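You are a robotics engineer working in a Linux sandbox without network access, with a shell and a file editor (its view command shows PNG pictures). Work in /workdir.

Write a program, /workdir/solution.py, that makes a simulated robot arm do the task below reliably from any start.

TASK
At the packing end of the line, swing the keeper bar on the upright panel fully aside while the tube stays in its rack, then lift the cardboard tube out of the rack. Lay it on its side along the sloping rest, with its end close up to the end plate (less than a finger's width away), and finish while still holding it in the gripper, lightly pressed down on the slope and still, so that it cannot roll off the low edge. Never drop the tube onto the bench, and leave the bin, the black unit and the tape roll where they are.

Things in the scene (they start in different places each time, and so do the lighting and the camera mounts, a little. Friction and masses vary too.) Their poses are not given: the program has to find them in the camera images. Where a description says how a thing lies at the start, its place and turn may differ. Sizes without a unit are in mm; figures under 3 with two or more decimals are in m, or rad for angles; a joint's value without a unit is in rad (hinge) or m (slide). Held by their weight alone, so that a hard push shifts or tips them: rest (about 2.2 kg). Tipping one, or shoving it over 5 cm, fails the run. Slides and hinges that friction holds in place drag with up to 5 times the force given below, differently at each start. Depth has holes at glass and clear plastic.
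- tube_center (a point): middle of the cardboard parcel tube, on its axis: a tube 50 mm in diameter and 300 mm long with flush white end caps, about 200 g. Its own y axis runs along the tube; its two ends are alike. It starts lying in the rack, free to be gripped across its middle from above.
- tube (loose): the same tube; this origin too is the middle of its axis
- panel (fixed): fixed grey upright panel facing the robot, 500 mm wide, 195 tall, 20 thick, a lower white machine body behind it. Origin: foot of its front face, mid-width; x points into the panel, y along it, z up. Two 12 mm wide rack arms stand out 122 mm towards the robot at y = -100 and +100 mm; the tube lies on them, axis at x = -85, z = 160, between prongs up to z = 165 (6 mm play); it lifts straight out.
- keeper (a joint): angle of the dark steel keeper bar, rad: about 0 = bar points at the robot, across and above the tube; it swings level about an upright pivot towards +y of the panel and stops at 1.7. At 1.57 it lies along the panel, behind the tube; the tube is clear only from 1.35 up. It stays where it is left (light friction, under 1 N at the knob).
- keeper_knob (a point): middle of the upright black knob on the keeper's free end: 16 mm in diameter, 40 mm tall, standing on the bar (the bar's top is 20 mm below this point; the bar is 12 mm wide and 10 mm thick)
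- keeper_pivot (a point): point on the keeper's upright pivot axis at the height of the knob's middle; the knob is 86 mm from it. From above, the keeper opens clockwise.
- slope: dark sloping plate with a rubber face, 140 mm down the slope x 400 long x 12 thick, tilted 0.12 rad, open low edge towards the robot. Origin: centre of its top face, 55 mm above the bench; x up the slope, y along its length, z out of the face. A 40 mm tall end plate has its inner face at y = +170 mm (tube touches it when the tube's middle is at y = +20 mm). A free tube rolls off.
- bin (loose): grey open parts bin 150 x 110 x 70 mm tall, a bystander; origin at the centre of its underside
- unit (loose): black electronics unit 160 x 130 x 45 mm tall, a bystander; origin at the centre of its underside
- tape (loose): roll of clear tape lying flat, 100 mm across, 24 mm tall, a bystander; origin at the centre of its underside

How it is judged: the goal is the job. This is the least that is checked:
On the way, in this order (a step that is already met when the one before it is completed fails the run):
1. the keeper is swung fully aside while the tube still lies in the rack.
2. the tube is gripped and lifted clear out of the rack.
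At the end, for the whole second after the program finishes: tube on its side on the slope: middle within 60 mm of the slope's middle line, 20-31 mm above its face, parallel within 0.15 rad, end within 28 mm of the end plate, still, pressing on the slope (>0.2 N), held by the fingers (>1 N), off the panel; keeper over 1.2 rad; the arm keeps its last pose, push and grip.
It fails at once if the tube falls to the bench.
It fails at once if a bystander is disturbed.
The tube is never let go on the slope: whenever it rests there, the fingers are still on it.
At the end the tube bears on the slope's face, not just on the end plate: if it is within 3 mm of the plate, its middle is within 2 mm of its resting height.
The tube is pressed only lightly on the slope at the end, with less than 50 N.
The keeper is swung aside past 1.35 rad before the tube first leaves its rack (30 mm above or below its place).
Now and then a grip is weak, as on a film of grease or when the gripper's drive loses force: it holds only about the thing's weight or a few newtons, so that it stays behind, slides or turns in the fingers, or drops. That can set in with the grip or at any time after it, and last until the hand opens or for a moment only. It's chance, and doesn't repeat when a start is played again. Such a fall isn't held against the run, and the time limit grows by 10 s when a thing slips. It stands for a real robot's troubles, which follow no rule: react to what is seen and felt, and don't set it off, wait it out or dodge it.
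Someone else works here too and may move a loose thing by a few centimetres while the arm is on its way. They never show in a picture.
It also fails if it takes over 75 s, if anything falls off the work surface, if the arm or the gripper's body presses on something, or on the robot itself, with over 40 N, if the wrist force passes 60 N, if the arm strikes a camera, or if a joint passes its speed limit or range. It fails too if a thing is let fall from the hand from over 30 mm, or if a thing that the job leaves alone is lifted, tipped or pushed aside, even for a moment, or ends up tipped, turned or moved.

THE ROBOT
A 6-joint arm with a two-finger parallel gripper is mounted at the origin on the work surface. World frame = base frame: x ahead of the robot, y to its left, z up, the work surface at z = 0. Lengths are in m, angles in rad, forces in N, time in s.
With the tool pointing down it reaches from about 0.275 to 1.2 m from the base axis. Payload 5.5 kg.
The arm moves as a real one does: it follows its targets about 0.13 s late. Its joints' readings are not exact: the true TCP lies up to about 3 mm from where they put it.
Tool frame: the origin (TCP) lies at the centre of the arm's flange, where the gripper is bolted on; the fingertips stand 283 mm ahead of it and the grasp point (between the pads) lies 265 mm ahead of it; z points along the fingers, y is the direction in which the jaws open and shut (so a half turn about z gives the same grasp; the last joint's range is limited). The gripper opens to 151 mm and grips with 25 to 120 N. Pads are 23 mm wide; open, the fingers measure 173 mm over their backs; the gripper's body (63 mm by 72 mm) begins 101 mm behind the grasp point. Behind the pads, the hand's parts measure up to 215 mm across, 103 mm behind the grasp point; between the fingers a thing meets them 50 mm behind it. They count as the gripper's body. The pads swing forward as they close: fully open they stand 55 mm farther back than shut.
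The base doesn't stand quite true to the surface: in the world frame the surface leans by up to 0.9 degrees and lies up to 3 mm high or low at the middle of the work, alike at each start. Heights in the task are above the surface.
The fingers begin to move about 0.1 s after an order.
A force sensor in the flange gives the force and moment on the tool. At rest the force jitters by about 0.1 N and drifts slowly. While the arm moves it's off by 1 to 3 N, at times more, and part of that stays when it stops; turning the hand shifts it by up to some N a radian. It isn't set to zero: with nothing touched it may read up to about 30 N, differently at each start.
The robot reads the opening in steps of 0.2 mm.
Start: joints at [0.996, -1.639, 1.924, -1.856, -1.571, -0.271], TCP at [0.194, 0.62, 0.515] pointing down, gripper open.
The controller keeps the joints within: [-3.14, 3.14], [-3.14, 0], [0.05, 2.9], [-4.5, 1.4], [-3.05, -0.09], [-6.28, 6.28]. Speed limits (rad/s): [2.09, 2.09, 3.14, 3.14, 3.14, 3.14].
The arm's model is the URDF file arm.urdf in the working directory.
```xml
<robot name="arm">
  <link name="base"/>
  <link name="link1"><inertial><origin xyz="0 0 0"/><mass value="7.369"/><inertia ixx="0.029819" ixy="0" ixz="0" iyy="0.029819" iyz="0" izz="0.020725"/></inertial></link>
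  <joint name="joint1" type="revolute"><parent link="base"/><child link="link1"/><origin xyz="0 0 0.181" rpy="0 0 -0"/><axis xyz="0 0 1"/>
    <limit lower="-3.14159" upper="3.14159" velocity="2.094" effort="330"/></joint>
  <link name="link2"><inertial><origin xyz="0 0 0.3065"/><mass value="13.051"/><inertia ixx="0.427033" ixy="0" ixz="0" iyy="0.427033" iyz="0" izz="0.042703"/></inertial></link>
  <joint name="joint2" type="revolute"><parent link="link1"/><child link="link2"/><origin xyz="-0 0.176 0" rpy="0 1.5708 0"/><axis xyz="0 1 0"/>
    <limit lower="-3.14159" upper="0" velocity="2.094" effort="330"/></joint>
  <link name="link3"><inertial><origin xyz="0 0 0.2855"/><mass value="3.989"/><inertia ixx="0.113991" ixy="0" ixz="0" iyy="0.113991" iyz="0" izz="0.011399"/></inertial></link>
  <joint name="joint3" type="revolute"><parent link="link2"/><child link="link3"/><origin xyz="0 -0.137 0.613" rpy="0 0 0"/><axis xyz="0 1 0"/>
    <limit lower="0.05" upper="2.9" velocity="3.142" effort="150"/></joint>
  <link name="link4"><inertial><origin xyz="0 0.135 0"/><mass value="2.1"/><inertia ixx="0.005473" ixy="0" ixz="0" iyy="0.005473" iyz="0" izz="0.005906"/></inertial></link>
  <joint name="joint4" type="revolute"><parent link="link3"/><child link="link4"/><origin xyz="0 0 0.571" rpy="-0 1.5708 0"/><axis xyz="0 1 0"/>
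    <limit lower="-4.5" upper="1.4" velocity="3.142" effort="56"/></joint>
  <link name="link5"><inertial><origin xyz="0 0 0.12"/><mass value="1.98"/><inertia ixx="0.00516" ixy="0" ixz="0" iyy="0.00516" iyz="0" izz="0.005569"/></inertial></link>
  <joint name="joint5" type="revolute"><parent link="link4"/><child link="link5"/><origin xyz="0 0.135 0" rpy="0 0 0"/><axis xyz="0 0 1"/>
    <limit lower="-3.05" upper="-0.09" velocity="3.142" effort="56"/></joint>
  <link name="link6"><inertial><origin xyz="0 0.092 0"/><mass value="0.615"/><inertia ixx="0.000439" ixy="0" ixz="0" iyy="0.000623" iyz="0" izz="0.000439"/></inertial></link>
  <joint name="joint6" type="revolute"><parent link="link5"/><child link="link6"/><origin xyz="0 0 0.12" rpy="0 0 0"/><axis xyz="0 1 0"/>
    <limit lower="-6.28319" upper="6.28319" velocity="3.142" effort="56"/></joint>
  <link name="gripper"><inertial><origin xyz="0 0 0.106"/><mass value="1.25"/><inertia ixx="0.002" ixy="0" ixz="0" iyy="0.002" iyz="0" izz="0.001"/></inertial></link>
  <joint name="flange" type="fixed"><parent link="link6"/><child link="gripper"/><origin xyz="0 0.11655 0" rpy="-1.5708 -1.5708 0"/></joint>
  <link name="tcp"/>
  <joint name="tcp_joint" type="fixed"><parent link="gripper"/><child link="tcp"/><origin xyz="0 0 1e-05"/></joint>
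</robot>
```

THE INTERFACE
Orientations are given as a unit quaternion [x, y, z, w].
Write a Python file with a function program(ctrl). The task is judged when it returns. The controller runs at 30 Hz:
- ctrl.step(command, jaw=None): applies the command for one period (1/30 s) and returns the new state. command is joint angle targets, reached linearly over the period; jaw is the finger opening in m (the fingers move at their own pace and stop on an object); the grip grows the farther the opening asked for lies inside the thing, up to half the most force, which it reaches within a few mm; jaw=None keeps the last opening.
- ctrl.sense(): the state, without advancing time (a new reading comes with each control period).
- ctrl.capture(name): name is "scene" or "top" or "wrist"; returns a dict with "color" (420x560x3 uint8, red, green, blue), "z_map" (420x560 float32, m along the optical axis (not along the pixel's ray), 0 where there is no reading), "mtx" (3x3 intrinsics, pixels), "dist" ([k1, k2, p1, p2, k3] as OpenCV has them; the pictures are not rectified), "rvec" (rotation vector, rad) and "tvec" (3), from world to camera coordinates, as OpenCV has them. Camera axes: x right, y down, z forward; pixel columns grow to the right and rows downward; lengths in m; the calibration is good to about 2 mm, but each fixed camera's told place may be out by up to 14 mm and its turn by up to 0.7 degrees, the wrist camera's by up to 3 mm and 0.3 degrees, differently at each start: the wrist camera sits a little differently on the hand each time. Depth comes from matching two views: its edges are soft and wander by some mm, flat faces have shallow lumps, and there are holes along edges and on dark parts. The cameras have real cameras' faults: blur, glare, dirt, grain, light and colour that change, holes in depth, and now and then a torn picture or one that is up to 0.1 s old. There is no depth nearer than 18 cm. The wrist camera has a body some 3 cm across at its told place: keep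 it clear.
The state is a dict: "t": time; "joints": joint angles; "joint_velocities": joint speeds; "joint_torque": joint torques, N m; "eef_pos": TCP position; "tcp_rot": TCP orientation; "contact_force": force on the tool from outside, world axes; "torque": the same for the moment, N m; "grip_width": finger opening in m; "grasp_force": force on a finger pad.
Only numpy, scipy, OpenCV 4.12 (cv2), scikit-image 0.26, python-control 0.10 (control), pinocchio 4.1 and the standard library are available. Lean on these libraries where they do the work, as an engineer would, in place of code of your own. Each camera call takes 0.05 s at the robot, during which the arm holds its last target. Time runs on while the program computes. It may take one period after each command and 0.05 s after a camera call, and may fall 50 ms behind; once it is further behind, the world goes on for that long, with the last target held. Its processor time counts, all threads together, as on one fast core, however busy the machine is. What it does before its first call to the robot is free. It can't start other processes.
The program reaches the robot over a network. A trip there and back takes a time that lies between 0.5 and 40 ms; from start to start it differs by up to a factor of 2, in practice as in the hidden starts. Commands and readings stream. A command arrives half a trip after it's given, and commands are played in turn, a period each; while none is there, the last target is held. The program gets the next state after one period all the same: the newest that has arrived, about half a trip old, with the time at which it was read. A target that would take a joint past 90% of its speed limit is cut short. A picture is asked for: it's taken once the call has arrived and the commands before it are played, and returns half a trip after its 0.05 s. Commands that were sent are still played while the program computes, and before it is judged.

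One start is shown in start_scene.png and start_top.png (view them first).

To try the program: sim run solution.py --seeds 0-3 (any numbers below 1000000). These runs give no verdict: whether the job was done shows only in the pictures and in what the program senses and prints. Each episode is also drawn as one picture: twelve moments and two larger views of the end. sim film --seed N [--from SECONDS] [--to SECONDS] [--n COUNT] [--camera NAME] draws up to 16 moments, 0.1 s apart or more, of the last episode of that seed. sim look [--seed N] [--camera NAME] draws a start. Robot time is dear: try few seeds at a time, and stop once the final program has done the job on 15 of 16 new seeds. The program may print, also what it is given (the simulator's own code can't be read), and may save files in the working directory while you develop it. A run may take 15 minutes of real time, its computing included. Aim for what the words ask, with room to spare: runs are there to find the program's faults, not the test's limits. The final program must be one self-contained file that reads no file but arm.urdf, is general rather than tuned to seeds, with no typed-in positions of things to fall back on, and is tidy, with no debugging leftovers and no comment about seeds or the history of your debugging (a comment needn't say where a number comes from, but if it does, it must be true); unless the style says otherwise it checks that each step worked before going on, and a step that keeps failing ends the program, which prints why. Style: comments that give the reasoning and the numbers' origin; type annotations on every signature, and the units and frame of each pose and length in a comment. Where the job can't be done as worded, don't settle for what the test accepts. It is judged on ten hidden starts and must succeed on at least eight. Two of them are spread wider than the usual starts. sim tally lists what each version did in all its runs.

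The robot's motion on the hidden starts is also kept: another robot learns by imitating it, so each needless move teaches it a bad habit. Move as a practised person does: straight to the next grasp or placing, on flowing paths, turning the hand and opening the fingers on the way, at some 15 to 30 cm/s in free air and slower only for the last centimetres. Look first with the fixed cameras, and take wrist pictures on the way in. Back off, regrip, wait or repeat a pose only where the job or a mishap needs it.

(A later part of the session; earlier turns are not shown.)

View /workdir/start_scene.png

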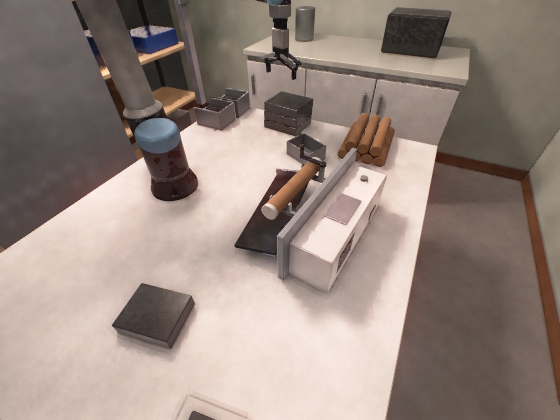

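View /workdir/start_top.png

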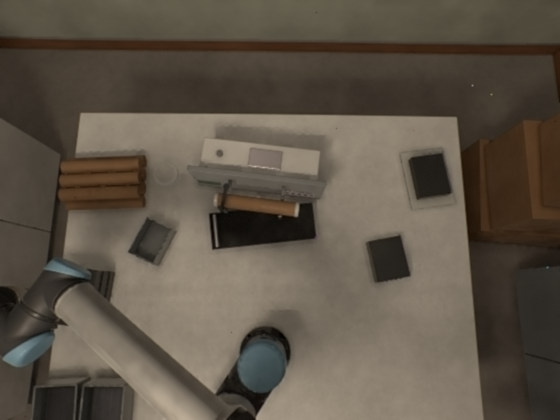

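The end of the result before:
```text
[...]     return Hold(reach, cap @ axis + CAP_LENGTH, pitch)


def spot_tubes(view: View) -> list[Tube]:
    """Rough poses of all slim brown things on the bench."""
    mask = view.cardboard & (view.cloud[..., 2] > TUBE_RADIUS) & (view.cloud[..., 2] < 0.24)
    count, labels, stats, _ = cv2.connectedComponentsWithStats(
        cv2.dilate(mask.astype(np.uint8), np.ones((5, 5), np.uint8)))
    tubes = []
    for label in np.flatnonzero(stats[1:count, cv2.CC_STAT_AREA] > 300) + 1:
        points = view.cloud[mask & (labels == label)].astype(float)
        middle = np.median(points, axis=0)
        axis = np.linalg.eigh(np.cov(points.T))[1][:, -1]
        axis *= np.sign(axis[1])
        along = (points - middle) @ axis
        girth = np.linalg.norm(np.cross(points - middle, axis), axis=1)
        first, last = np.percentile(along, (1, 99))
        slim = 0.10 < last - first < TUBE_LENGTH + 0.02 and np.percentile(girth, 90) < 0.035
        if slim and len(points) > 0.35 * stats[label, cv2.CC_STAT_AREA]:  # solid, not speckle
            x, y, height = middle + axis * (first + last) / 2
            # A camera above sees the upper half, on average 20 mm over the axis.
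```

View /workdir/pics/film_111_3000.png

```bash
cd /workdir && sed -n '420,800p' solution.py
```

```bash
cd /workdir && sed -n '800,1161p' solution.py
```

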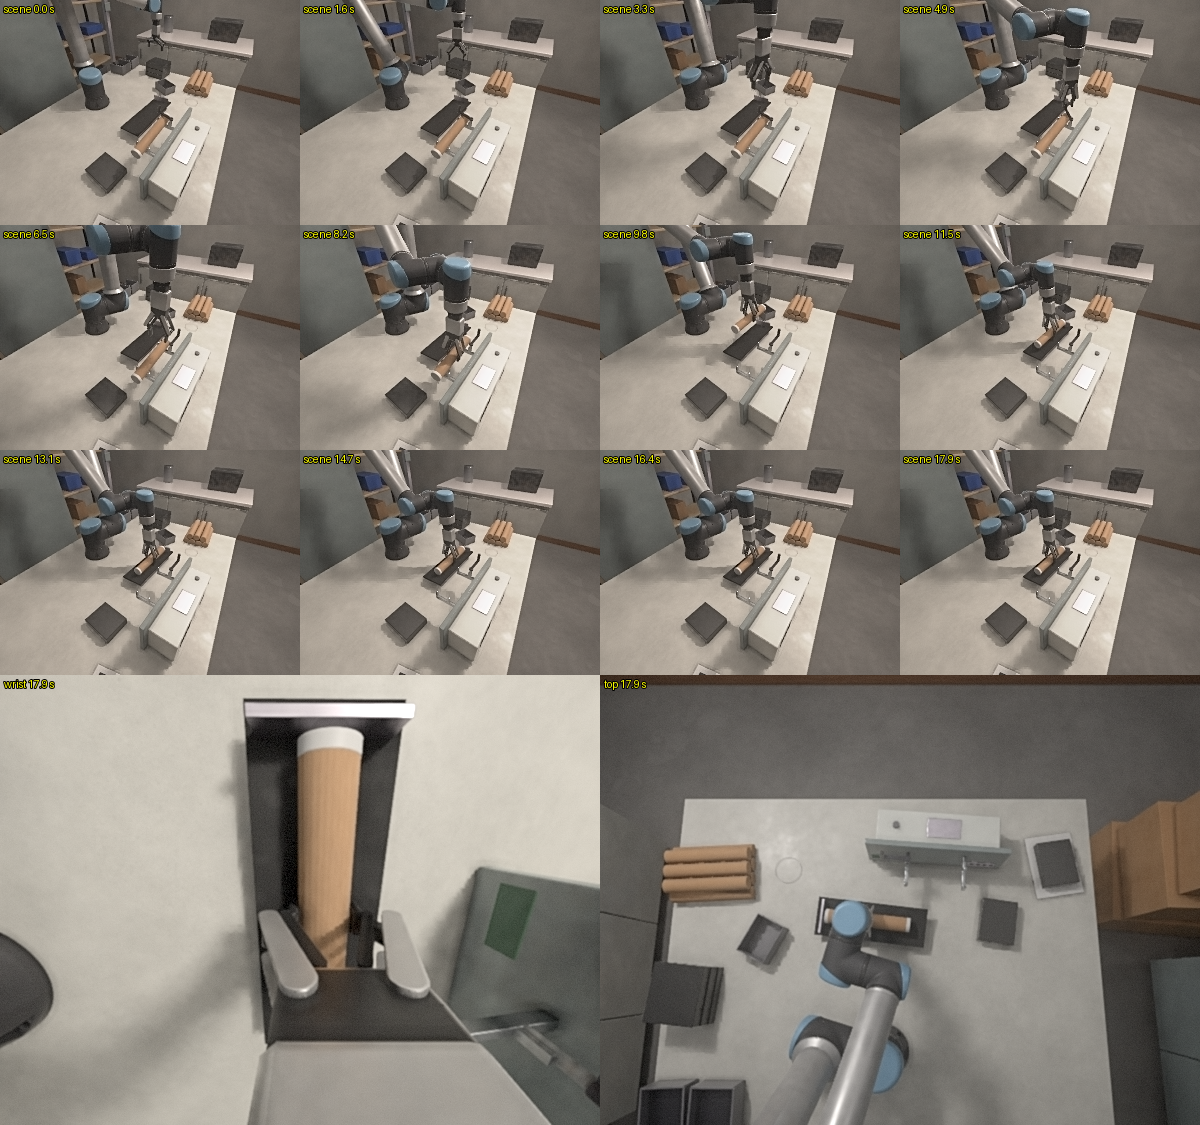

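```text
            # A camera above sees the upper half, on average 20 mm over the axis.
            place = Place(x, y, np.arctan2(axis[1], axis[0]))
            tubes.append(Tube(place, height - 0.020, np.arcsin(axis[2])))
    return tubes


# ------------------------------------------------------------------------------ moving
#
# A hand pose is [x, y, z, yaw, lean, pitch]: the grasp point in the world (m), then the
# heading of the tool's x (the camera's side), the lean of the wrist to the left of that
# heading, and the rise of the tool's x (rad). With no lean or pitch it points straight down.

PERIOD = 1 / 30  # s
FREE_SPEED, NEAR_SPEED, CREEP_SPEED = 0.28, 0.16, 0.008  # m/s
TURN_SPEED = 1.1  # rad/s; with the base's share the last joint stays under 2/3 of its limit
INNER_REACH = 0.275  # m from the base axis, given for the tool pointing down
# Wrist forces (N) at which a move is stopped; the run fails at 40 N on the body, 60 N in all.
CRASH_FORCE = 25.0  # travelling; well above the moving sensor's errors
FEEL_FORCE = 15.0  # among things; the keeper itself takes at most 5 N
CONTACT_FORCE = 40.0  # while the pads or the tube are meant to touch something
FIRM_GRIP = 40.0  # N on a pad; a sound grip gives 60
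PICTURE_TIME = 0.05  # s for which the arm holds its target at each picture


def hand_rotation(pose: Array) -> Array:
    """Tool-to-world rotation matrix of a hand pose."""
    return Rotation.from_euler("ZXY", [pose[3], -pose[4], -pose[5]]).as_matrix() * (1, -1, -1)


@dataclass
class Stroke:
    """One smooth move. Strokes add up, so overlapping ones blend into a flowing path."""

    shape: Callable[[float], Array]  # change of the hand pose at a share (0..1) of the way
    cruise: float  # time it would take at full speed, s
    ramp: float  # time to reach full speed, and to lose it, s
    age: float = 0.0  # s

    def left(self) -> float:
        """Time still to go, s."""
        return self.cruise + self.ramp - self.age

    def offset(self) -> Array:
        """The change of pose so far; the speed rises and falls along half a cosine."""
        def covered(t: float) -> float:
            u = np.clip(t / self.ramp, 0.0, 1.0)
            return self.ramp * (u - np.sin(np.pi * u) / np.pi) / 2 + max(t - self.ramp, 0.0)

        return self.shape((covered(self.age) - covered(self.age - self.cruise)) / self.cruise)


class Arm:
    """Plays strokes at the control rate and watches the wrist force and the grip."""

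    def __init__(self, ctrl: Any) -> None:
        self.model = pin.buildModelFromUrdf("arm.urdf")
        self.data = self.model.createData()
        self.tcp = self.model.getFrameId("tcp")
        self.ctrl = ctrl
        self.state = ctrl.sense()
        self.joints = np.array(self.state["joints"], float)
        self.strokes: list[Stroke] = []
        self.floor: float | None = None  # hand z (world, m) at which the tube should touch down
        self.sink_speed = 0.0  # m/s
        self.base = self.pose = np.zeros(6)  # finished strokes; the pose last commanded
        self.halt()
        self.jaw: float | None = None  # opening asked for, m
        self.holding = False  # the tube should be in the hand
        self.slack_time = 0.0  # s for which the pads have felt nothing while holding
        self.faltered = False  # the grip force has dipped since this was last cleared
        self.force_limit = CRASH_FORCE
        self.readings = deque([self._tool_force()], maxlen=12)
        self.tare()
        # The wrist camera's rotation and position (m) in the tool frame, read while at rest.
        picture = ctrl.capture("wrist")
        pixel_rays(picture)
        to_tool = Rotation.from_quat(self.state["tcp_rot"]).as_matrix().T
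        to_world = cv2.Rodrigues(np.asarray(picture["rvec"], float))[0].T
        self.mount = to_tool @ to_world, to_tool @ (-to_world @ picture["tvec"] - self.state["eef_pos"])

    def _tool_force(self) -> Array:
        """Raw wrist force in the tool frame (N), in which the sensor's offset is steady."""
        return Rotation.from_quat(self.state["tcp_rot"]).inv().apply(self.state["contact_force"])

    def tare(self) -> None:
        """Take the last 0.4 s as free of contact."""
        self.bias = np.median(self.readings, axis=0)

    def force(self) -> Array:
        """Contact force on the hand, world frame, N."""
        return Rotation.from_quat(self.state["tcp_rot"]).apply(self.readings[-1] - self.bias)

    def measured(self) -> Array:
        """The hand pose that the joints report."""
        rotation = Rotation.from_quat(self.state["tcp_rot"]).as_matrix()
        angles = Rotation.from_matrix(rotation * (1, -1, -1)).as_euler("ZXY") * (1, -1, -1)
        angles[0] = self.pose[3] + (angles[0] - self.pose[3] + np.pi) % (2 * np.pi) - np.pi
        return np.r_[self.state["eef_pos"] + GRASP_REACH * rotation[:, 2], angles]

    def goal(self) -> Array:
        """The hand pose once all strokes have ended."""
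        return self.base + sum(stroke.shape(1.0) for stroke in self.strokes)

    def solve(self, pose: Array, joints: Array) -> Array:
        """Joint angles for a hand pose, by Newton steps from the given ones."""
        rotation = hand_rotation(pose)
        target = pin.SE3(rotation, pose[:3] - GRASP_REACH * rotation[:, 2])
        if np.hypot(*target.translation[:2]) < INNER_REACH - 0.03:
            raise Failure("the hand would come too near the arm's shoulder")
        for _ in range(20):
            pin.framesForwardKinematics(self.model, self.data, joints)
            error = pin.log6(self.data.oMf[self.tcp].actInv(target)).vector
            if np.abs(error).max() < 1e-6:
                low, high = self.model.lowerPositionLimit, self.model.upperPositionLimit
                if np.all((joints > low + 0.03) & (joints < high - 0.03)):
                    return joints
                break
            jacobian = pin.computeFrameJacobian(self.model, self.data, joints, self.tcp)
            joints = joints + np.linalg.solve(jacobian, error)
        raise Failure("the hand would leave the arm's reach")

    def _sink(self, advance: float) -> None:
        """Come down on the floor, if one is set, more slowly the nearer it is.

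        The contact is stiff (measured: 30 N on meeting it at 20 mm/s), so it is met at a
        creep. After a faltering grip the tube may hang 2 cm lower than it was last seen.
        """
        wanted = 0.0
        if self.floor is not None:
            left = max(self.base[2] - self.floor - 0.02 * self.faltered, 0.0)
            wanted = np.clip(3.0 * left + 15.0 * left**2, CREEP_SPEED * (1 + self.faltered), 0.22)
        self.sink_speed += np.clip(wanted - self.sink_speed, -1.5 * advance, 0.6 * advance)
        self.base = self.base - (0, 0, self.sink_speed * advance, 0, 0, 0)

    def tick(self, advance: float = PERIOD) -> None:
        """Send one command, advance (s) further along. Also called between bits of computing."""
        for stroke in self.strokes:
            stroke.age += advance
        self.base = self.base + sum(s.shape(1.0) for s in self.strokes if s.left() <= 0)
        self.strokes = [s for s in self.strokes if s.left() > 0]
        self._sink(advance)
        before, self.pose = self.pose, self.base + sum(s.offset() for s in self.strokes)
        self.joints = self.solve(self.pose, self.joints)
        self.state = self.ctrl.step(self.joints, self.jaw)
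        self.readings.append(self._tool_force())
        # Turning the hand shifts the sensor's offset (measured: up to 8 N/rad); follow that.
        drift = 10.0 * np.abs(self.pose[3:] - before[3:]).sum()
        self.bias = self.bias + np.clip(self.readings[-1] - self.bias, -drift, drift)
        push = np.linalg.norm(self.force())
        if push > self.force_limit:
            self.halt()
            self.force_limit = max(CRASH_FORCE, push) + 10.0  # leaves room to back away
            raise Failure(f"the hand met {push:.0f} N where it expected none")
        if self.holding:
            self.faltered |= self.state["grasp_force"] < FIRM_GRIP
            # Fingers that lose their force for a moment may catch the tube again. It is gone
            # only when they have closed in on nothing, or have felt nothing for 0.5 s.
            self.slack_time = self.slack_time + PERIOD if self.state["grasp_force"] < 1.0 else 0.0
            closed = self.state["grip_width"] < self.jaw + 0.001
            if self.slack_time > (0.0 if closed else 0.5):
                self.holding = False
                self.floor, self.sink_speed = None, 0.0  # or the tips would land on it
                raise Failure("the tube slipped out of the fingers")

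    def move(self, goal: Array, speed: float, ramp: float) -> Stroke:
        """Start a straight stroke from the present goal to a new one (m/s; s)."""
        change = goal - self.goal()
        # Tilting the hand swings the flange about the grasp point; that is paced too.
        flange = change[:3] - GRASP_REACH * (hand_rotation(goal) - hand_rotation(goal - change))[:, 2]
        cruise = max(np.linalg.norm(change[:3]) / speed, np.linalg.norm(flange) / FREE_SPEED,
                     abs(change[3]) / TURN_SPEED, ramp)
        self.strokes.append(Stroke(lambda share: share * change, cruise, ramp))
        return self.strokes[-1]

    def move_level(self, goal: Array, speed: float, ramp: float) -> Stroke:
        """Like move, but leaving the world z alone."""
        return self.move(np.r_[goal[:2], self.goal()[2], goal[3:]], speed, ramp)

    def move_z(self, z: float, speed: float, ramp: float) -> Stroke:
        """Like move, but changing only the world z (m)."""
        goal = self.goal()
        goal[2] = z
        return self.move(goal, speed, ramp)

    def until(self, done: Callable[[], bool], timeout: float = 10.0) -> bool:
        """Keep going until done() holds or timeout (s) has passed; tell which it was."""
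        for _ in range(round(timeout / PERIOD)):
            if done():
                return True
            self.tick()
        return done()

    def finish(self, lead: float = 0.0) -> None:
        """Keep going until lead (s) before the last stroke ends."""
        self.until(lambda: all(stroke.left() <= lead for stroke in self.strokes))

    def wait(self, time: float) -> None:
        """Keep going for a time, s."""
        self.until(lambda: False, time)

    def halt(self) -> None:
        """Stay where the hand really is; the commands run 0.13 s ahead of that."""
        self.strokes, self.floor, self.sink_speed = [], None, 0.0
        self.base = self.pose = self.measured()

    def brake(self) -> None:
        """Let every stroke run out from its present speed."""
        for stroke in self.strokes:
            if stroke.age < stroke.cruise:
                share, shape = max(stroke.age, 1e-6) / stroke.cruise, stroke.shape
                stroke.shape = lambda s, share=share, shape=shape: shape(s * share)
                stroke.cruise *= share
        self.floor = None
        self.until(lambda: not self.strokes and self.sink_speed == 0.0)

    def look(self, camera: str = "wrist") -> View:
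        """Take a picture. The commands around it make up its time, so the pace holds."""
        self.tick(PERIOD + PICTURE_TIME / 2)
        view = View(self.ctrl.capture(camera))
        self.tick(PERIOD + PICTURE_TIME / 2)
        return view


# ----------------------------------------------------------------------------- the job

GRIP_REACH = 0.263  # tube axis ahead of the flange, m: the tips then end 9 mm short of its underside
END_GAP = 0.010  # m to the end plate, midway between touching and a finger's width
KEEPER_OPEN = np.pi / 2  # along the panel: 0.22 rad past clearing the tube, 0.13 short of its stop
KEEPER_CLEAR = 1.45  # rad; the 1.35 that is needed, plus room for the error of measuring
LOOK_OPENING = 0.100  # m; the camera then sees the keeper between the fingers
FORK_OPENING = 0.036  # m; the knob sits loosely in it, so an error in the arc builds up no force
TUBE_OPENING = 0.074  # m; 12 mm to spare on each side of the tube
GRIP_OPENING = 0.038  # m; far enough inside the tube for the full grip
TRAVEL_HEIGHT = 0.280  # grasp point, m; the tips pass over the knob, the tallest thing here
CARRY_HEIGHT = 0.235  # tube axis, m; its underside is then 45 mm above the prongs
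TOUCH_FORCE = 4.5  # N; the moving sensor is off by up to 3 N
PRESS_FORCE = 8.0  # N; light, yet sure to be a press despite that error
OVERTRAVEL = 0.005  # m; a tube that yields in a weak grip is not pushed on until the tips land
MARGIN = 0.010  # m kept between the rack and the hand or the tube
SWING_SPEED = 1.4  # rad/s of the keeper: 12 cm/s at the knob
HAND_THICKNESS = 0.050  # m across the finger linkage, tool x; an upper estimate from pictures
MOST_PITCH = 0.55  # rad; the fingertips' corners then still clear what the tube lies on by 5 mm
TRIES = 4


@dataclass(frozen=True)
class Laying:
    """How the tube is to be laid down."""

    up_slope: float  # its axis, slope frame x, m
    lean: float  # of the hand towards the robot, rad
    grip: float  # of the hand from the tube's middle towards the end plate, m
    stand_off: float  # how much further down the slope it must come down to miss the rack, m


def plan_laying(panel: Place, slope: Place, grips: Array) -> Laying:
    """Choose the plainest way of laying the tube that keeps clear of the rack.

    That is on the slope's middle line, hand square to the slope, gripping the middle. Where
    the slope reaches under the rack, the tube goes lower down (at most 48 of the 60 mm
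    allowed) and the hand leans further back. Last, the grip shifts (to one of grips, m) so
    that the hand passes beside a rack arm, or the tube is slid in under the arms.
    """
    leans = SLOPE_TILT + np.array([0.0, 0.04, 0.08])  # more would bring a fingertip down on the slope
    up, lean, grip = np.meshgrid(np.linspace(0.0, -0.048, 13), leans, grips)
    hand = panel.local(slope.bench(np.stack([up, END_PLATE_Y - END_GAP - TUBE_LENGTH / 2 + grip], axis=-1)))
    # The knuckles are the hand's widest part. From the sizes of the open hand they stand
    # 32 mm outside a pad's face, and some 52 mm behind the grasp point.
    knuckle = hand[..., 0] + (TUBE_RADIUS + 0.032) * np.cos(lean) - 0.052 * np.sin(lean)
    room = PIVOT[0] - BAR_WIDTH - knuckle  # to the open keeper
    stand_off = np.zeros_like(room)
    for x, y in ((-RACK_ARM_REACH, -RACK_ARM_Y), (-RACK_ARM_REACH, RACK_ARM_Y),
                 (PIVOT[0] - KNOB_RADIUS, PIVOT[1] + KEEPER_RADIUS)):  # what juts out furthest
        apart = y - hand[..., 1]
        beside = np.abs(apart) - RACK_ARM_WIDTH / 2 - HAND_THICKNESS / 2
        room = np.minimum(room, np.maximum(beside, x - knuckle))
        overlap = hand[..., 0] - np.tan(slope.yaw - panel.yaw) * apart + TUBE_RADIUS + MARGIN - x
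        stand_off = np.maximum(stand_off, overlap * (np.abs(apart + grip) < TUBE_LENGTH / 2 + 2 * MARGIN))
    stand_off[stand_off < 0.002] = 0.0  # not worth a move of its own
    # The weights only rank the remedies in the order above; lack of room outweighs them all.
    cost = (-up + 0.2 * (lean - SLOPE_TILT) + 3 * np.abs(grip) + 3 * stand_off + 0.03 * (stand_off > 0)
            + 30 * np.maximum(MARGIN - room, 0) + 1.5 * np.maximum(2 * MARGIN - room, 0))
    best = np.unravel_index(cost.argmin(), cost.shape)
    if room[best] < 0:
        raise Failure("the rack leaves the hand no room over the slope")
    return Laying(up[best], lean[best], grip[best], stand_off[best])


def fingers_fit(view: View, tube: Tube, grip: float) -> bool:
    """Whether the open fingers find free space beside the tube, grip (m) from its middle."""
    outer = TUBE_OPENING / 2 + 0.014  # a finger is 11 mm thick
    points = view.points(tube.place, (grip - 0.02, -outer, tube.height - 0.012),
                         (grip + 0.02, outer, tube.height + 0.05))
    return np.count_nonzero(np.abs(points[:, 1]) > TUBE_RADIUS + 0.010) < 25


class Job:
    """The steps of the task, and what is known of the scene."""

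    def __init__(self, arm: Arm) -> None:
        self.arm = arm
        self.plane = np.zeros(3)  # the bench in the world, from the latest wrist view
        self.hold = Hold(GRIP_REACH, TUBE_LENGTH / 2, 0.0)
        self.way_out: Array | None = None  # hand pose (world) to return to from under the rack
        self.panel, self.slope, self.spares = self.survey()

    def survey(self) -> tuple[Place, Place, Array]:
        """From a fixed camera: panel, slope, and the other cardboard about (world x, y; m)."""
        for camera in ("top", "scene") * 2:
            try:
                view = View(self.arm.ctrl.capture(camera))
                panel, slope = spot_fixtures(view)
            except Failure as trouble:
                print(f"{camera} camera: {trouble}")
                continue
            brown = view.cloud[view.cardboard & (view.cloud[..., 2] > 0.01)][:, :2]
            return panel, slope, brown[np.linalg.norm(panel.local(brown) - (RACK_AXIS_X, 0), axis=1) > 0.25]
        raise Failure("no fixed camera shows the panel and the slope")

    def look(self) -> View:
        """Take a wrist picture; heights are from now on reckoned from its bench."""
        view = self.arm.look()
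        self.plane = view.plane
        return view

    def hand_pose(self, place: Place, height: float, lean: float = 0.0, pitch: float = 0.0) -> Array:
        """Hand pose (world) with the grasp point at a place and height (m)."""
        z = height + self.plane @ (place.x, place.y, 1.0)
        return np.array([place.x, place.y, z, place.yaw, lean, pitch])

    def racked_tube(self) -> Tube:
        """The tube as it lies in the middle of the rack."""
        return Tube(self.panel.moved(RACK_AXIS_X, 0.0, np.pi / 2), RACK_AXIS_HEIGHT)

    def follow_slope(self, view: View) -> bool:
        """Update the slope, which someone may have moved; tell whether the view showed it."""
        try:
            self.slope = measure_slope(view, self.slope, self.panel)
            return True
        except Failure:
            return False
        finally:
            self.arm.tick()

    def follow_hold(self, view: View) -> bool:
        """Update how the tube sits in the hand; tell whether the view showed it."""
        try:
            self.hold = measure_hold(view, self.arm.mount)
            return True
        except Failure:
            return False
        finally:
            self.arm.tick()

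    def rise(self) -> None:
        """Go straight up to where the hand can travel."""
        self.arm.move_z(max(self.arm.goal()[2], TRAVEL_HEIGHT), NEAR_SPEED, 0.35)
        self.arm.finish(0.2)
        self.arm.force_limit = CRASH_FORCE

    # The keeper

    def at_knob(self, angle: float, heading: float, height: float) -> Array:
        """Hand pose (world) over the knob at a keeper angle, heading (panel frame) and height (m)."""
        x, y = PIVOT + KEEPER_RADIUS * keeper_axis(angle)
        return self.hand_pose(self.panel.moved(x, y, heading), height)

    def find_knob(self, angle: float) -> tuple[View, float]:
        """Arch over to where the knob is thought to be (keeper angle, rad) and measure it.

        The camera comes in on the robot's side, from where it sees panel, keeper and slope.
        """
        arm = self.arm
        arm.jaw = LOOK_OPENING
        over = self.at_knob(angle, np.pi - angle, TRAVEL_HEIGHT + 0.06)
        across = arm.move_level(over, FREE_SPEED, 0.6)
        arm.move_z(over[2], NEAR_SPEED, max(across.left() / 2 - 0.3, 0.3))
        arm.finish(0.45)
        arm.move_z(over[2] - 0.05, NEAR_SPEED, 0.45)
        arm.until(lambda: across.left() < 0.2)
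        view = self.look()
```

```text
        view = self.look()
        self.panel = measure_panel(view, self.panel)
        self.panel, angle = measure_keeper(view, self.panel, 0.048)
        arm.tick()
        if angle is None:
            raise Failure("the keeper is not plain in the picture")
        return view, angle

    def swing_keeper(self, view: View, angle: float) -> None:
        """Lower the fingers round the knob like a fork and take it along its arc."""
        arm = self.arm
        height = BAR_HEIGHT + 0.028  # the tips, 18 mm lower, pass 10 mm over the bar
        heading = np.pi - angle  # jaws along the knob's path
        knob = self.at_knob(angle, heading, height)
        arm.jaw = FORK_OPENING
        arm.tare()
        arm.force_limit = FEEL_FORCE
        across = arm.move_level(knob, NEAR_SPEED, 0.25)
        arm.until(lambda: across.left() < 0.5)
        arm.move_z(knob[2], NEAR_SPEED, 0.4)
        self.follow_slope(view)
        arm.finish(0.25)
        sweep = KEEPER_OPEN - angle
        slack = (FORK_OPENING / 2 - KNOB_RADIUS) / KEEPER_RADIUS  # the knob trails the fork's middle

        def arc(share: float) -> Array:
            return self.at_knob(angle + share * (sweep + slack), heading - share * sweep, height) - knob

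        arm.strokes.append(Stroke(arc, max(sweep / SWING_SPEED, 0.35), 0.35))
        arm.finish(0.15)
        # The fork now lies open towards the tube's middle, so the hand can leave at once.
        arm.move_z(knob[2] + TRAVEL_HEIGHT - height, NEAR_SPEED, 0.35)
        arm.finish(0.6)
        arm.force_limit = CRASH_FORCE

    def open_keeper(self) -> View:
        """Swing the keeper aside; return the view, from over the tube, that shows it open."""
        angle = 0.1  # until it is measured: about shut
        for _ in range(TRIES):
            try:
                view, angle = self.find_knob(angle)
                if angle < KEEPER_CLEAR:
                    self.swing_keeper(view, angle)
                view = self.come_over(self.racked_tube())
                self.panel, seen = measure_keeper(view, measure_panel(view, self.panel), 0.008)
                self.arm.tick()
                if seen is not None and seen >= KEEPER_CLEAR:
                    return view
                angle = KEEPER_OPEN if seen is None else seen
                raise Failure("the keeper is not seen to be fully aside")
            except Failure as trouble:
                print(f"{trouble}; trying the keeper again")
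                self.rise()
        raise Failure("the keeper could not be swung aside")

    # Taking the tube

    def holding_pose(self, tube: Tube, lean: float = 0.0) -> Array:
        """Hand pose (world) that has the tube, held as self.hold says, at the given pose."""
        pitch = np.clip(tube.pitch - self.hold.pitch, -MOST_PITCH, MOST_PITCH)
        pose = self.hand_pose(tube.place, tube.height, lean, pitch)
        axis = np.array([np.cos(self.hold.pitch), 0.0, -np.sin(self.hold.pitch)])
        middle = (0.0, 0.0, self.hold.reach - GRASP_REACH) + (self.hold.end - TUBE_LENGTH / 2) * axis
        pose[:3] -= hand_rotation(pose) @ middle
        return pose

    def come_over(self, tube: Tube) -> View:
        """Travel to above the tube and take a picture as the hand starts down."""
        arm = self.arm
        arm.jaw = TUBE_OPENING
        across = arm.move_level(self.hand_pose(tube.place, TRAVEL_HEIGHT), FREE_SPEED, 0.45)
        arm.until(lambda: across.left() < 0.3)
        arm.move_z(TRAVEL_HEIGHT - 0.045, NEAR_SPEED, 0.4)
        arm.until(lambda: across.left() < 0.2)
        return self.look()

    def close(self) -> bool:
        """Close on the tube; tell whether the grip is firm and as wide as the tube."""
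        arm = self.arm
        arm.jaw = GRIP_OPENING
        arm.force_limit = CONTACT_FORCE  # closing may nudge the tube against a prong
        firm = arm.until(lambda: arm.state["grasp_force"] > FIRM_GRIP, 0.7)
        arm.holding = firm and abs(arm.state["grip_width"] - 2 * TUBE_RADIUS) < 0.006
        arm.faltered = False
        return arm.holding

    def release(self) -> None:
        """Open the fingers on a tube that is lying down."""
        self.arm.holding, self.arm.jaw = False, TUBE_OPENING
        self.arm.until(lambda: self.arm.state["grip_width"] > TUBE_OPENING - 0.005, 1.0)

    def lift(self, tube: Tube, grasp: Array) -> bool:
        """Lift straight up from the grasp pose (world); tell whether the grip is sound.

        A tube that slides or turns is put back at once, while it is still over its bed.
        """
        arm = self.arm
        top = grasp[2] + CARRY_HEIGHT - tube.height
        arm.move_z(top, NEAR_SPEED, 0.4)
        arm.until(lambda: arm.pose[2] > grasp[2] + 0.022)
        self.follow_hold(arm.look())
        slid = self.hold.reach > GRIP_REACH + 0.007 or abs(self.hold.pitch) > 0.1
        if slid or arm.state["grasp_force"] < FIRM_GRIP:
            arm.brake()
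            arm.faltered = not self.follow_hold(arm.look())
            self.touch_down(grasp[2] + self.hold.reach - GRIP_REACH)
            return False
        arm.until(lambda: arm.pose[2] > top - 0.035)
        arm.force_limit = CRASH_FORCE
        return True

    def take(self, view: View, guess: Tube) -> None:
        """Go down on the tube seen in the view, grip it and lift it."""
        arm = self.arm
        tube = measure_tube(view, guess, 0.025)
        arm.tick()
        grips = np.linspace(-0.03, 0.04, 15)  # further back, its end would leave the picture
        if self.in_rack(tube):
            hand_y = self.panel.local([tube.place.x, tube.place.y])[1] + grips
            grips = grips[np.abs(hand_y) < RACK_ARM_Y - HAND_THICKNESS / 2 - 1.5 * MARGIN]
        else:
            grips = np.array([grip for grip in grips if fingers_fit(view, tube, grip)])
        if not grips.size:
            raise Failure("there is no room for the fingers beside the tube")
        grip = plan_laying(self.panel, self.slope, grips).grip
        hold = self.hold = Hold(GRIP_REACH, TUBE_LENGTH / 2 - grip, 0.0)
        grasp = self.holding_pose(tube)
        arm.tare()
        arm.force_limit = FEEL_FORCE
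        across = arm.move_level(grasp, NEAR_SPEED, 0.25)
        arm.until(lambda: across.left() < 0.55)
        arm.move_z(grasp[2], NEAR_SPEED, 0.4)
        self.follow_slope(view)
        for _ in range(TRIES):
            arm.finish(0.1)  # the fingers take 0.1 s to start
            if self.close() and self.lift(tube, grasp):
                return
            print("the grip is unsound; gripping again")
            self.release()
            self.hold = hold
            arm.move(grasp, NEAR_SPEED, 0.15)
        raise Failure("no sound grip on the tube")

    # After a drop

    def in_rack(self, tube: Tube) -> bool:
        """Whether the tube lies between the prongs."""
        x = self.panel.local([tube.place.x, tube.place.y])[0]
        return abs(x - RACK_AXIS_X) < 0.02 and abs(tube.height - RACK_AXIS_HEIGHT) < 0.015

    def find_tube(self) -> Tube:
        """Watch for the tube until it has stopped rolling."""
        last = None
        for _ in range(20):
            tube = None
            for camera in ("wrist", "scene", "top"):
                found = [t for t in spot_tubes(self.arm.look(camera)) if np.hypot(t.place.x, t.place.y) < 1.0
                         and not np.any(np.hypot(*(self.spares - (t.place.x, t.place.y)).T) < 0.05)]
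                if found:
                    tube = min(found, key=lambda t: t.place.distance(self.slope))
                    break
            if tube and self.in_rack(tube):
                return self.racked_tube()
            if tube and last and abs(last.place.local([tube.place.x, tube.place.y])[1]) < 0.003:
                return tube
            last = tube
            self.arm.wait(0.2)
        raise Failure("the tube is not to be seen lying still")

    def draw_out(self, guess: Tube) -> Tube:
        """Fetch a tube that has rolled up to the base to where it can be gripped from above.

        The hand takes it 45 mm from its outer end, where the round base leaves room for a
        finger, and slants outwards so that the wrist stays clear of the shoulder.
        """
        arm = self.arm
        outer = np.copysign(1.0, -guess.place.local([0.0, 0.0])[0])
        self.hold = Hold(GRIP_REACH, TUBE_LENGTH / 2 - outer * 0.105, outer * MOST_PITCH)
        back = np.r_[-0.10 * hand_rotation(self.holding_pose(guess))[:, 2], 0.0, 0.0, 0.0]
        arm.jaw = TUBE_OPENING
        ready = self.holding_pose(guess) + back
        wide = np.r_[0.08 * ready[:2] / np.hypot(*ready[:2]), 0.02, 0.0, 0.0, 0.0]  # round the shoulder
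        arm.move(ready + wide, NEAR_SPEED, 0.5)
        arm.finish(0.5)
        arm.move(ready, NEAR_SPEED, 0.5)
        arm.finish(0.1)
        tube = measure_tube(self.look(), guess, 0.03)
        arm.tare()
        arm.force_limit = FEEL_FORCE
        arm.move(self.holding_pose(tube) + back / 2, NEAR_SPEED, 0.3)
        arm.finish(0.3)
        arm.move(self.holding_pose(tube), NEAR_SPEED, 0.3)
        arm.finish(0.1)
        try:
            if not self.close():
                raise Failure("no sound grip on the tube's end")
            y = np.clip(tube.place.y, -0.1, 0.1)
            x = np.sqrt((INNER_REACH + MARGIN) ** 2 - y**2)  # just in reach, short of the slope
            tube = Tube(Place(x, y, self.slope.yaw + np.pi / 2), TUBE_RADIUS)
            pose = self.holding_pose(tube)
            arm.move_z(pose[2] + 0.010, NEAR_SPEED, 0.15)
            arm.finish(0.15)
            arm.move_level(pose, NEAR_SPEED, 0.4)
            arm.finish(0.2)
            self.touch_down(pose[2])
        finally:
            self.release()  # it is never more than 10 mm above the bench
        self.rise()
        return tube

    # Laying it down

    def laying_pose(self, stand_off: bool) -> Array:
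        """Hand pose (world) with the tube on the slope, or at its stand-off down the slope."""
        plan = plan_laying(self.panel, self.slope, np.array([TUBE_LENGTH / 2 - self.hold.end]))
        up = plan.up_slope - plan.stand_off * stand_off
        height = SLOPE_HEIGHT + up * np.tan(SLOPE_TILT) + TUBE_RADIUS / np.cos(SLOPE_TILT)
        place = self.slope.moved(up, END_PLATE_Y - END_GAP - TUBE_LENGTH / 2, np.pi / 2)
        # A pitch in the hand under 0.025 rad may be only the error of measuring it.
        pitch = self.hold.pitch if abs(self.hold.pitch) < 0.025 else 0.0
        return self.holding_pose(Tube(place, height, pitch), plan.lean)

    def carry(self) -> None:
        """Bring the tube over its place and start it down.

        It looks twice on the way, last with the tube just above the end plate, because the
        slope may be moved and the tube may slide at any time.
        """
        arm = self.arm
        pose = self.laying_pose(True)
        across = arm.move_level(pose, FREE_SPEED, 0.45)
        arm.until(lambda: across.left() < 0.3 and arm.pose[2] > arm.goal()[2] - 0.015)
        arm.floor = pose[2]  # the first 0.3 s of the descent stay above the prongs
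        # When each picture is due, and how much (m) can still be made up without stopping.
        looks = (lambda: across.left() < 0.15, 0.035), (lambda: arm.pose[2] < pose[2] + 0.075, 0.012)
        for due, leeway in looks:
            arm.until(due)
            arm.faltered = False
            view = self.look()
            if not all([self.follow_slope(view), self.follow_hold(view)]):
                arm.faltered = True  # go by what was last seen, but warily
            pose = self.laying_pose(True)
            shift = np.abs(pose - arm.goal()) @ (1, 1, 0, 0.15, 0.05, 0.15)  # at the tube's end, m
            arm.move_level(pose, NEAR_SPEED, 0.2)
            if shift > leeway:
                arm.floor = None
                arm.finish(0.1)
            arm.floor = pose[2]

    def touch_down(self, z: float) -> None:
        """Lower the held tube until it touches, which is expected at hand z (world, m)."""
        arm = self.arm
        arm.floor = z
        arm.tare()
        arm.force_limit = CONTACT_FORCE
        arm.until(lambda: arm.force()[2] > TOUCH_FORCE or arm.base[2] < z - OVERTRAVEL)
        arm.halt()

    def press(self, z: float) -> float:
        """Settle on a light press, going no lower than hand z (world, m); return it (N)."""
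        arm = self.arm
        pushes: deque[float] = deque(maxlen=8)
        for _ in range(round(4.0 / PERIOD)):
            arm.tick()
            pushes.append(arm.force()[2])
            error = pushes[-1] - PRESS_FORCE
            # 0.2 mm/s per N is calm on this contact despite the arm's lag.
            speed = 0.0002 * np.clip(error, -PRESS_FORCE, 5.0)
            if len(pushes) == pushes.maxlen:
                if np.abs(np.array(pushes) - PRESS_FORCE).max() < 2.5 or arm.base[2] <= z:
                    break
                if max(pushes) < TOUCH_FORCE:
                    speed = -CREEP_SPEED / 2
            arm.base = arm.base + (0, 0, speed * PERIOD, 0, 0, 0)
        return float(np.mean(pushes))

    def lay(self) -> None:
        """Set the tube on the slope, press it lightly and check how it lies."""
        arm = self.arm
        skim = np.array([0.0, 0.0, 0.007, 0.0, 0.0, 0.0])
        outside, pose = self.laying_pose(True), self.laying_pose(False)
        if not np.allclose(pose, outside):
            # Skimming in, the tube's top passes 13 mm under the arms (measured: 120 mm high).
            arm.floor = outside[2]
            arm.until(lambda: arm.base[2] < outside[2] + 0.010)
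            arm.floor = None
            arm.tare()
            arm.force_limit = FEEL_FORCE
            arm.tick()
            self.way_out = outside + skim
            arm.move(pose + skim, NEAR_SPEED / 2, 0.25)
            arm.finish(0.1)
        for _ in range(TRIES):
            self.touch_down(pose[2])
            push = self.press(pose[2] - OVERTRAVEL)
            reach, view = self.hold.reach, arm.look()
            self.follow_hold(view)
            self.follow_slope(view)
            # In a weak grip the slope pushes the tube up the pads instead of building a force.
            if push < TOUCH_FORCE and self.hold.reach > reach - 0.002:
                pose[2] -= OVERTRAVEL
                continue
            pose = self.laying_pose(False)
            miss = arm.measured() - pose
            across, along, above = Place(0.0, 0.0, self.slope.yaw).local(miss[:3])
            if above - across * np.tan(SLOPE_TILT) > 0.006 or abs(miss[5]) > 0.05:
                raise Failure("the tube is not lying flat on the slope")
            gap, off_middle = END_GAP - along, self.slope.local(arm.measured()[:2])[0]  # m
            if 0.004 < gap < 0.016 and abs(off_middle) < 0.054:
                print(f"done: pressing with {push:.0f} N, {1000 * gap:.0f} mm from the end plate, "
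                      f"{1000 * abs(off_middle):.0f} mm off the middle line")
                return
            print("the tube is not where it should be on the slope; moving it over")
            arm.move_z(max(arm.goal()[2], pose[2]) + skim[2], NEAR_SPEED, 0.15)
            arm.finish(0.1)
            arm.move_level(pose, NEAR_SPEED / 2, 0.25)
            arm.finish(0.1)
        raise Failure("the tube does not come to lie properly on the slope")

    def back_off(self) -> None:
        """After a mishap, stop and go up, first drawing a held tube out from under the rack."""
        arm = self.arm
        arm.brake()
        if arm.holding and self.way_out is not None:
            arm.move(self.way_out, NEAR_SPEED / 2, 0.25)
            arm.finish(0.1)
        self.way_out = None
        self.rise()
        if arm.holding:
            view = self.look()
            self.follow_hold(view)
            self.follow_slope(view)

    def run(self) -> None:
        """Do the job, taking it up again from wherever a mishap has left the tube."""
        view, tube = self.open_keeper(), self.racked_tube()
        for attempt in range(TRIES + 1):
            try:
                if attempt:
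                    self.back_off()
                if attempt and not self.arm.holding:
                    tube = self.find_tube()
                    if np.hypot(tube.place.x, tube.place.y) < INNER_REACH - 0.01:
                        tube = self.draw_out(tube)
                    view = self.come_over(tube)
                if not self.arm.holding:
                    self.take(view, tube)
                self.carry()
                self.lay()
                return
            except Failure as trouble:
                print(trouble)
        self.arm.brake()
        raise Failure("the tube could not be laid on the slope")


def program(ctrl: Any) -> None:
    """Do the job, or print why it had to be given up."""
    try:
        Job(Arm(ctrl)).run()
    except Failure as trouble:
        print(f"stopped: {trouble}")
```

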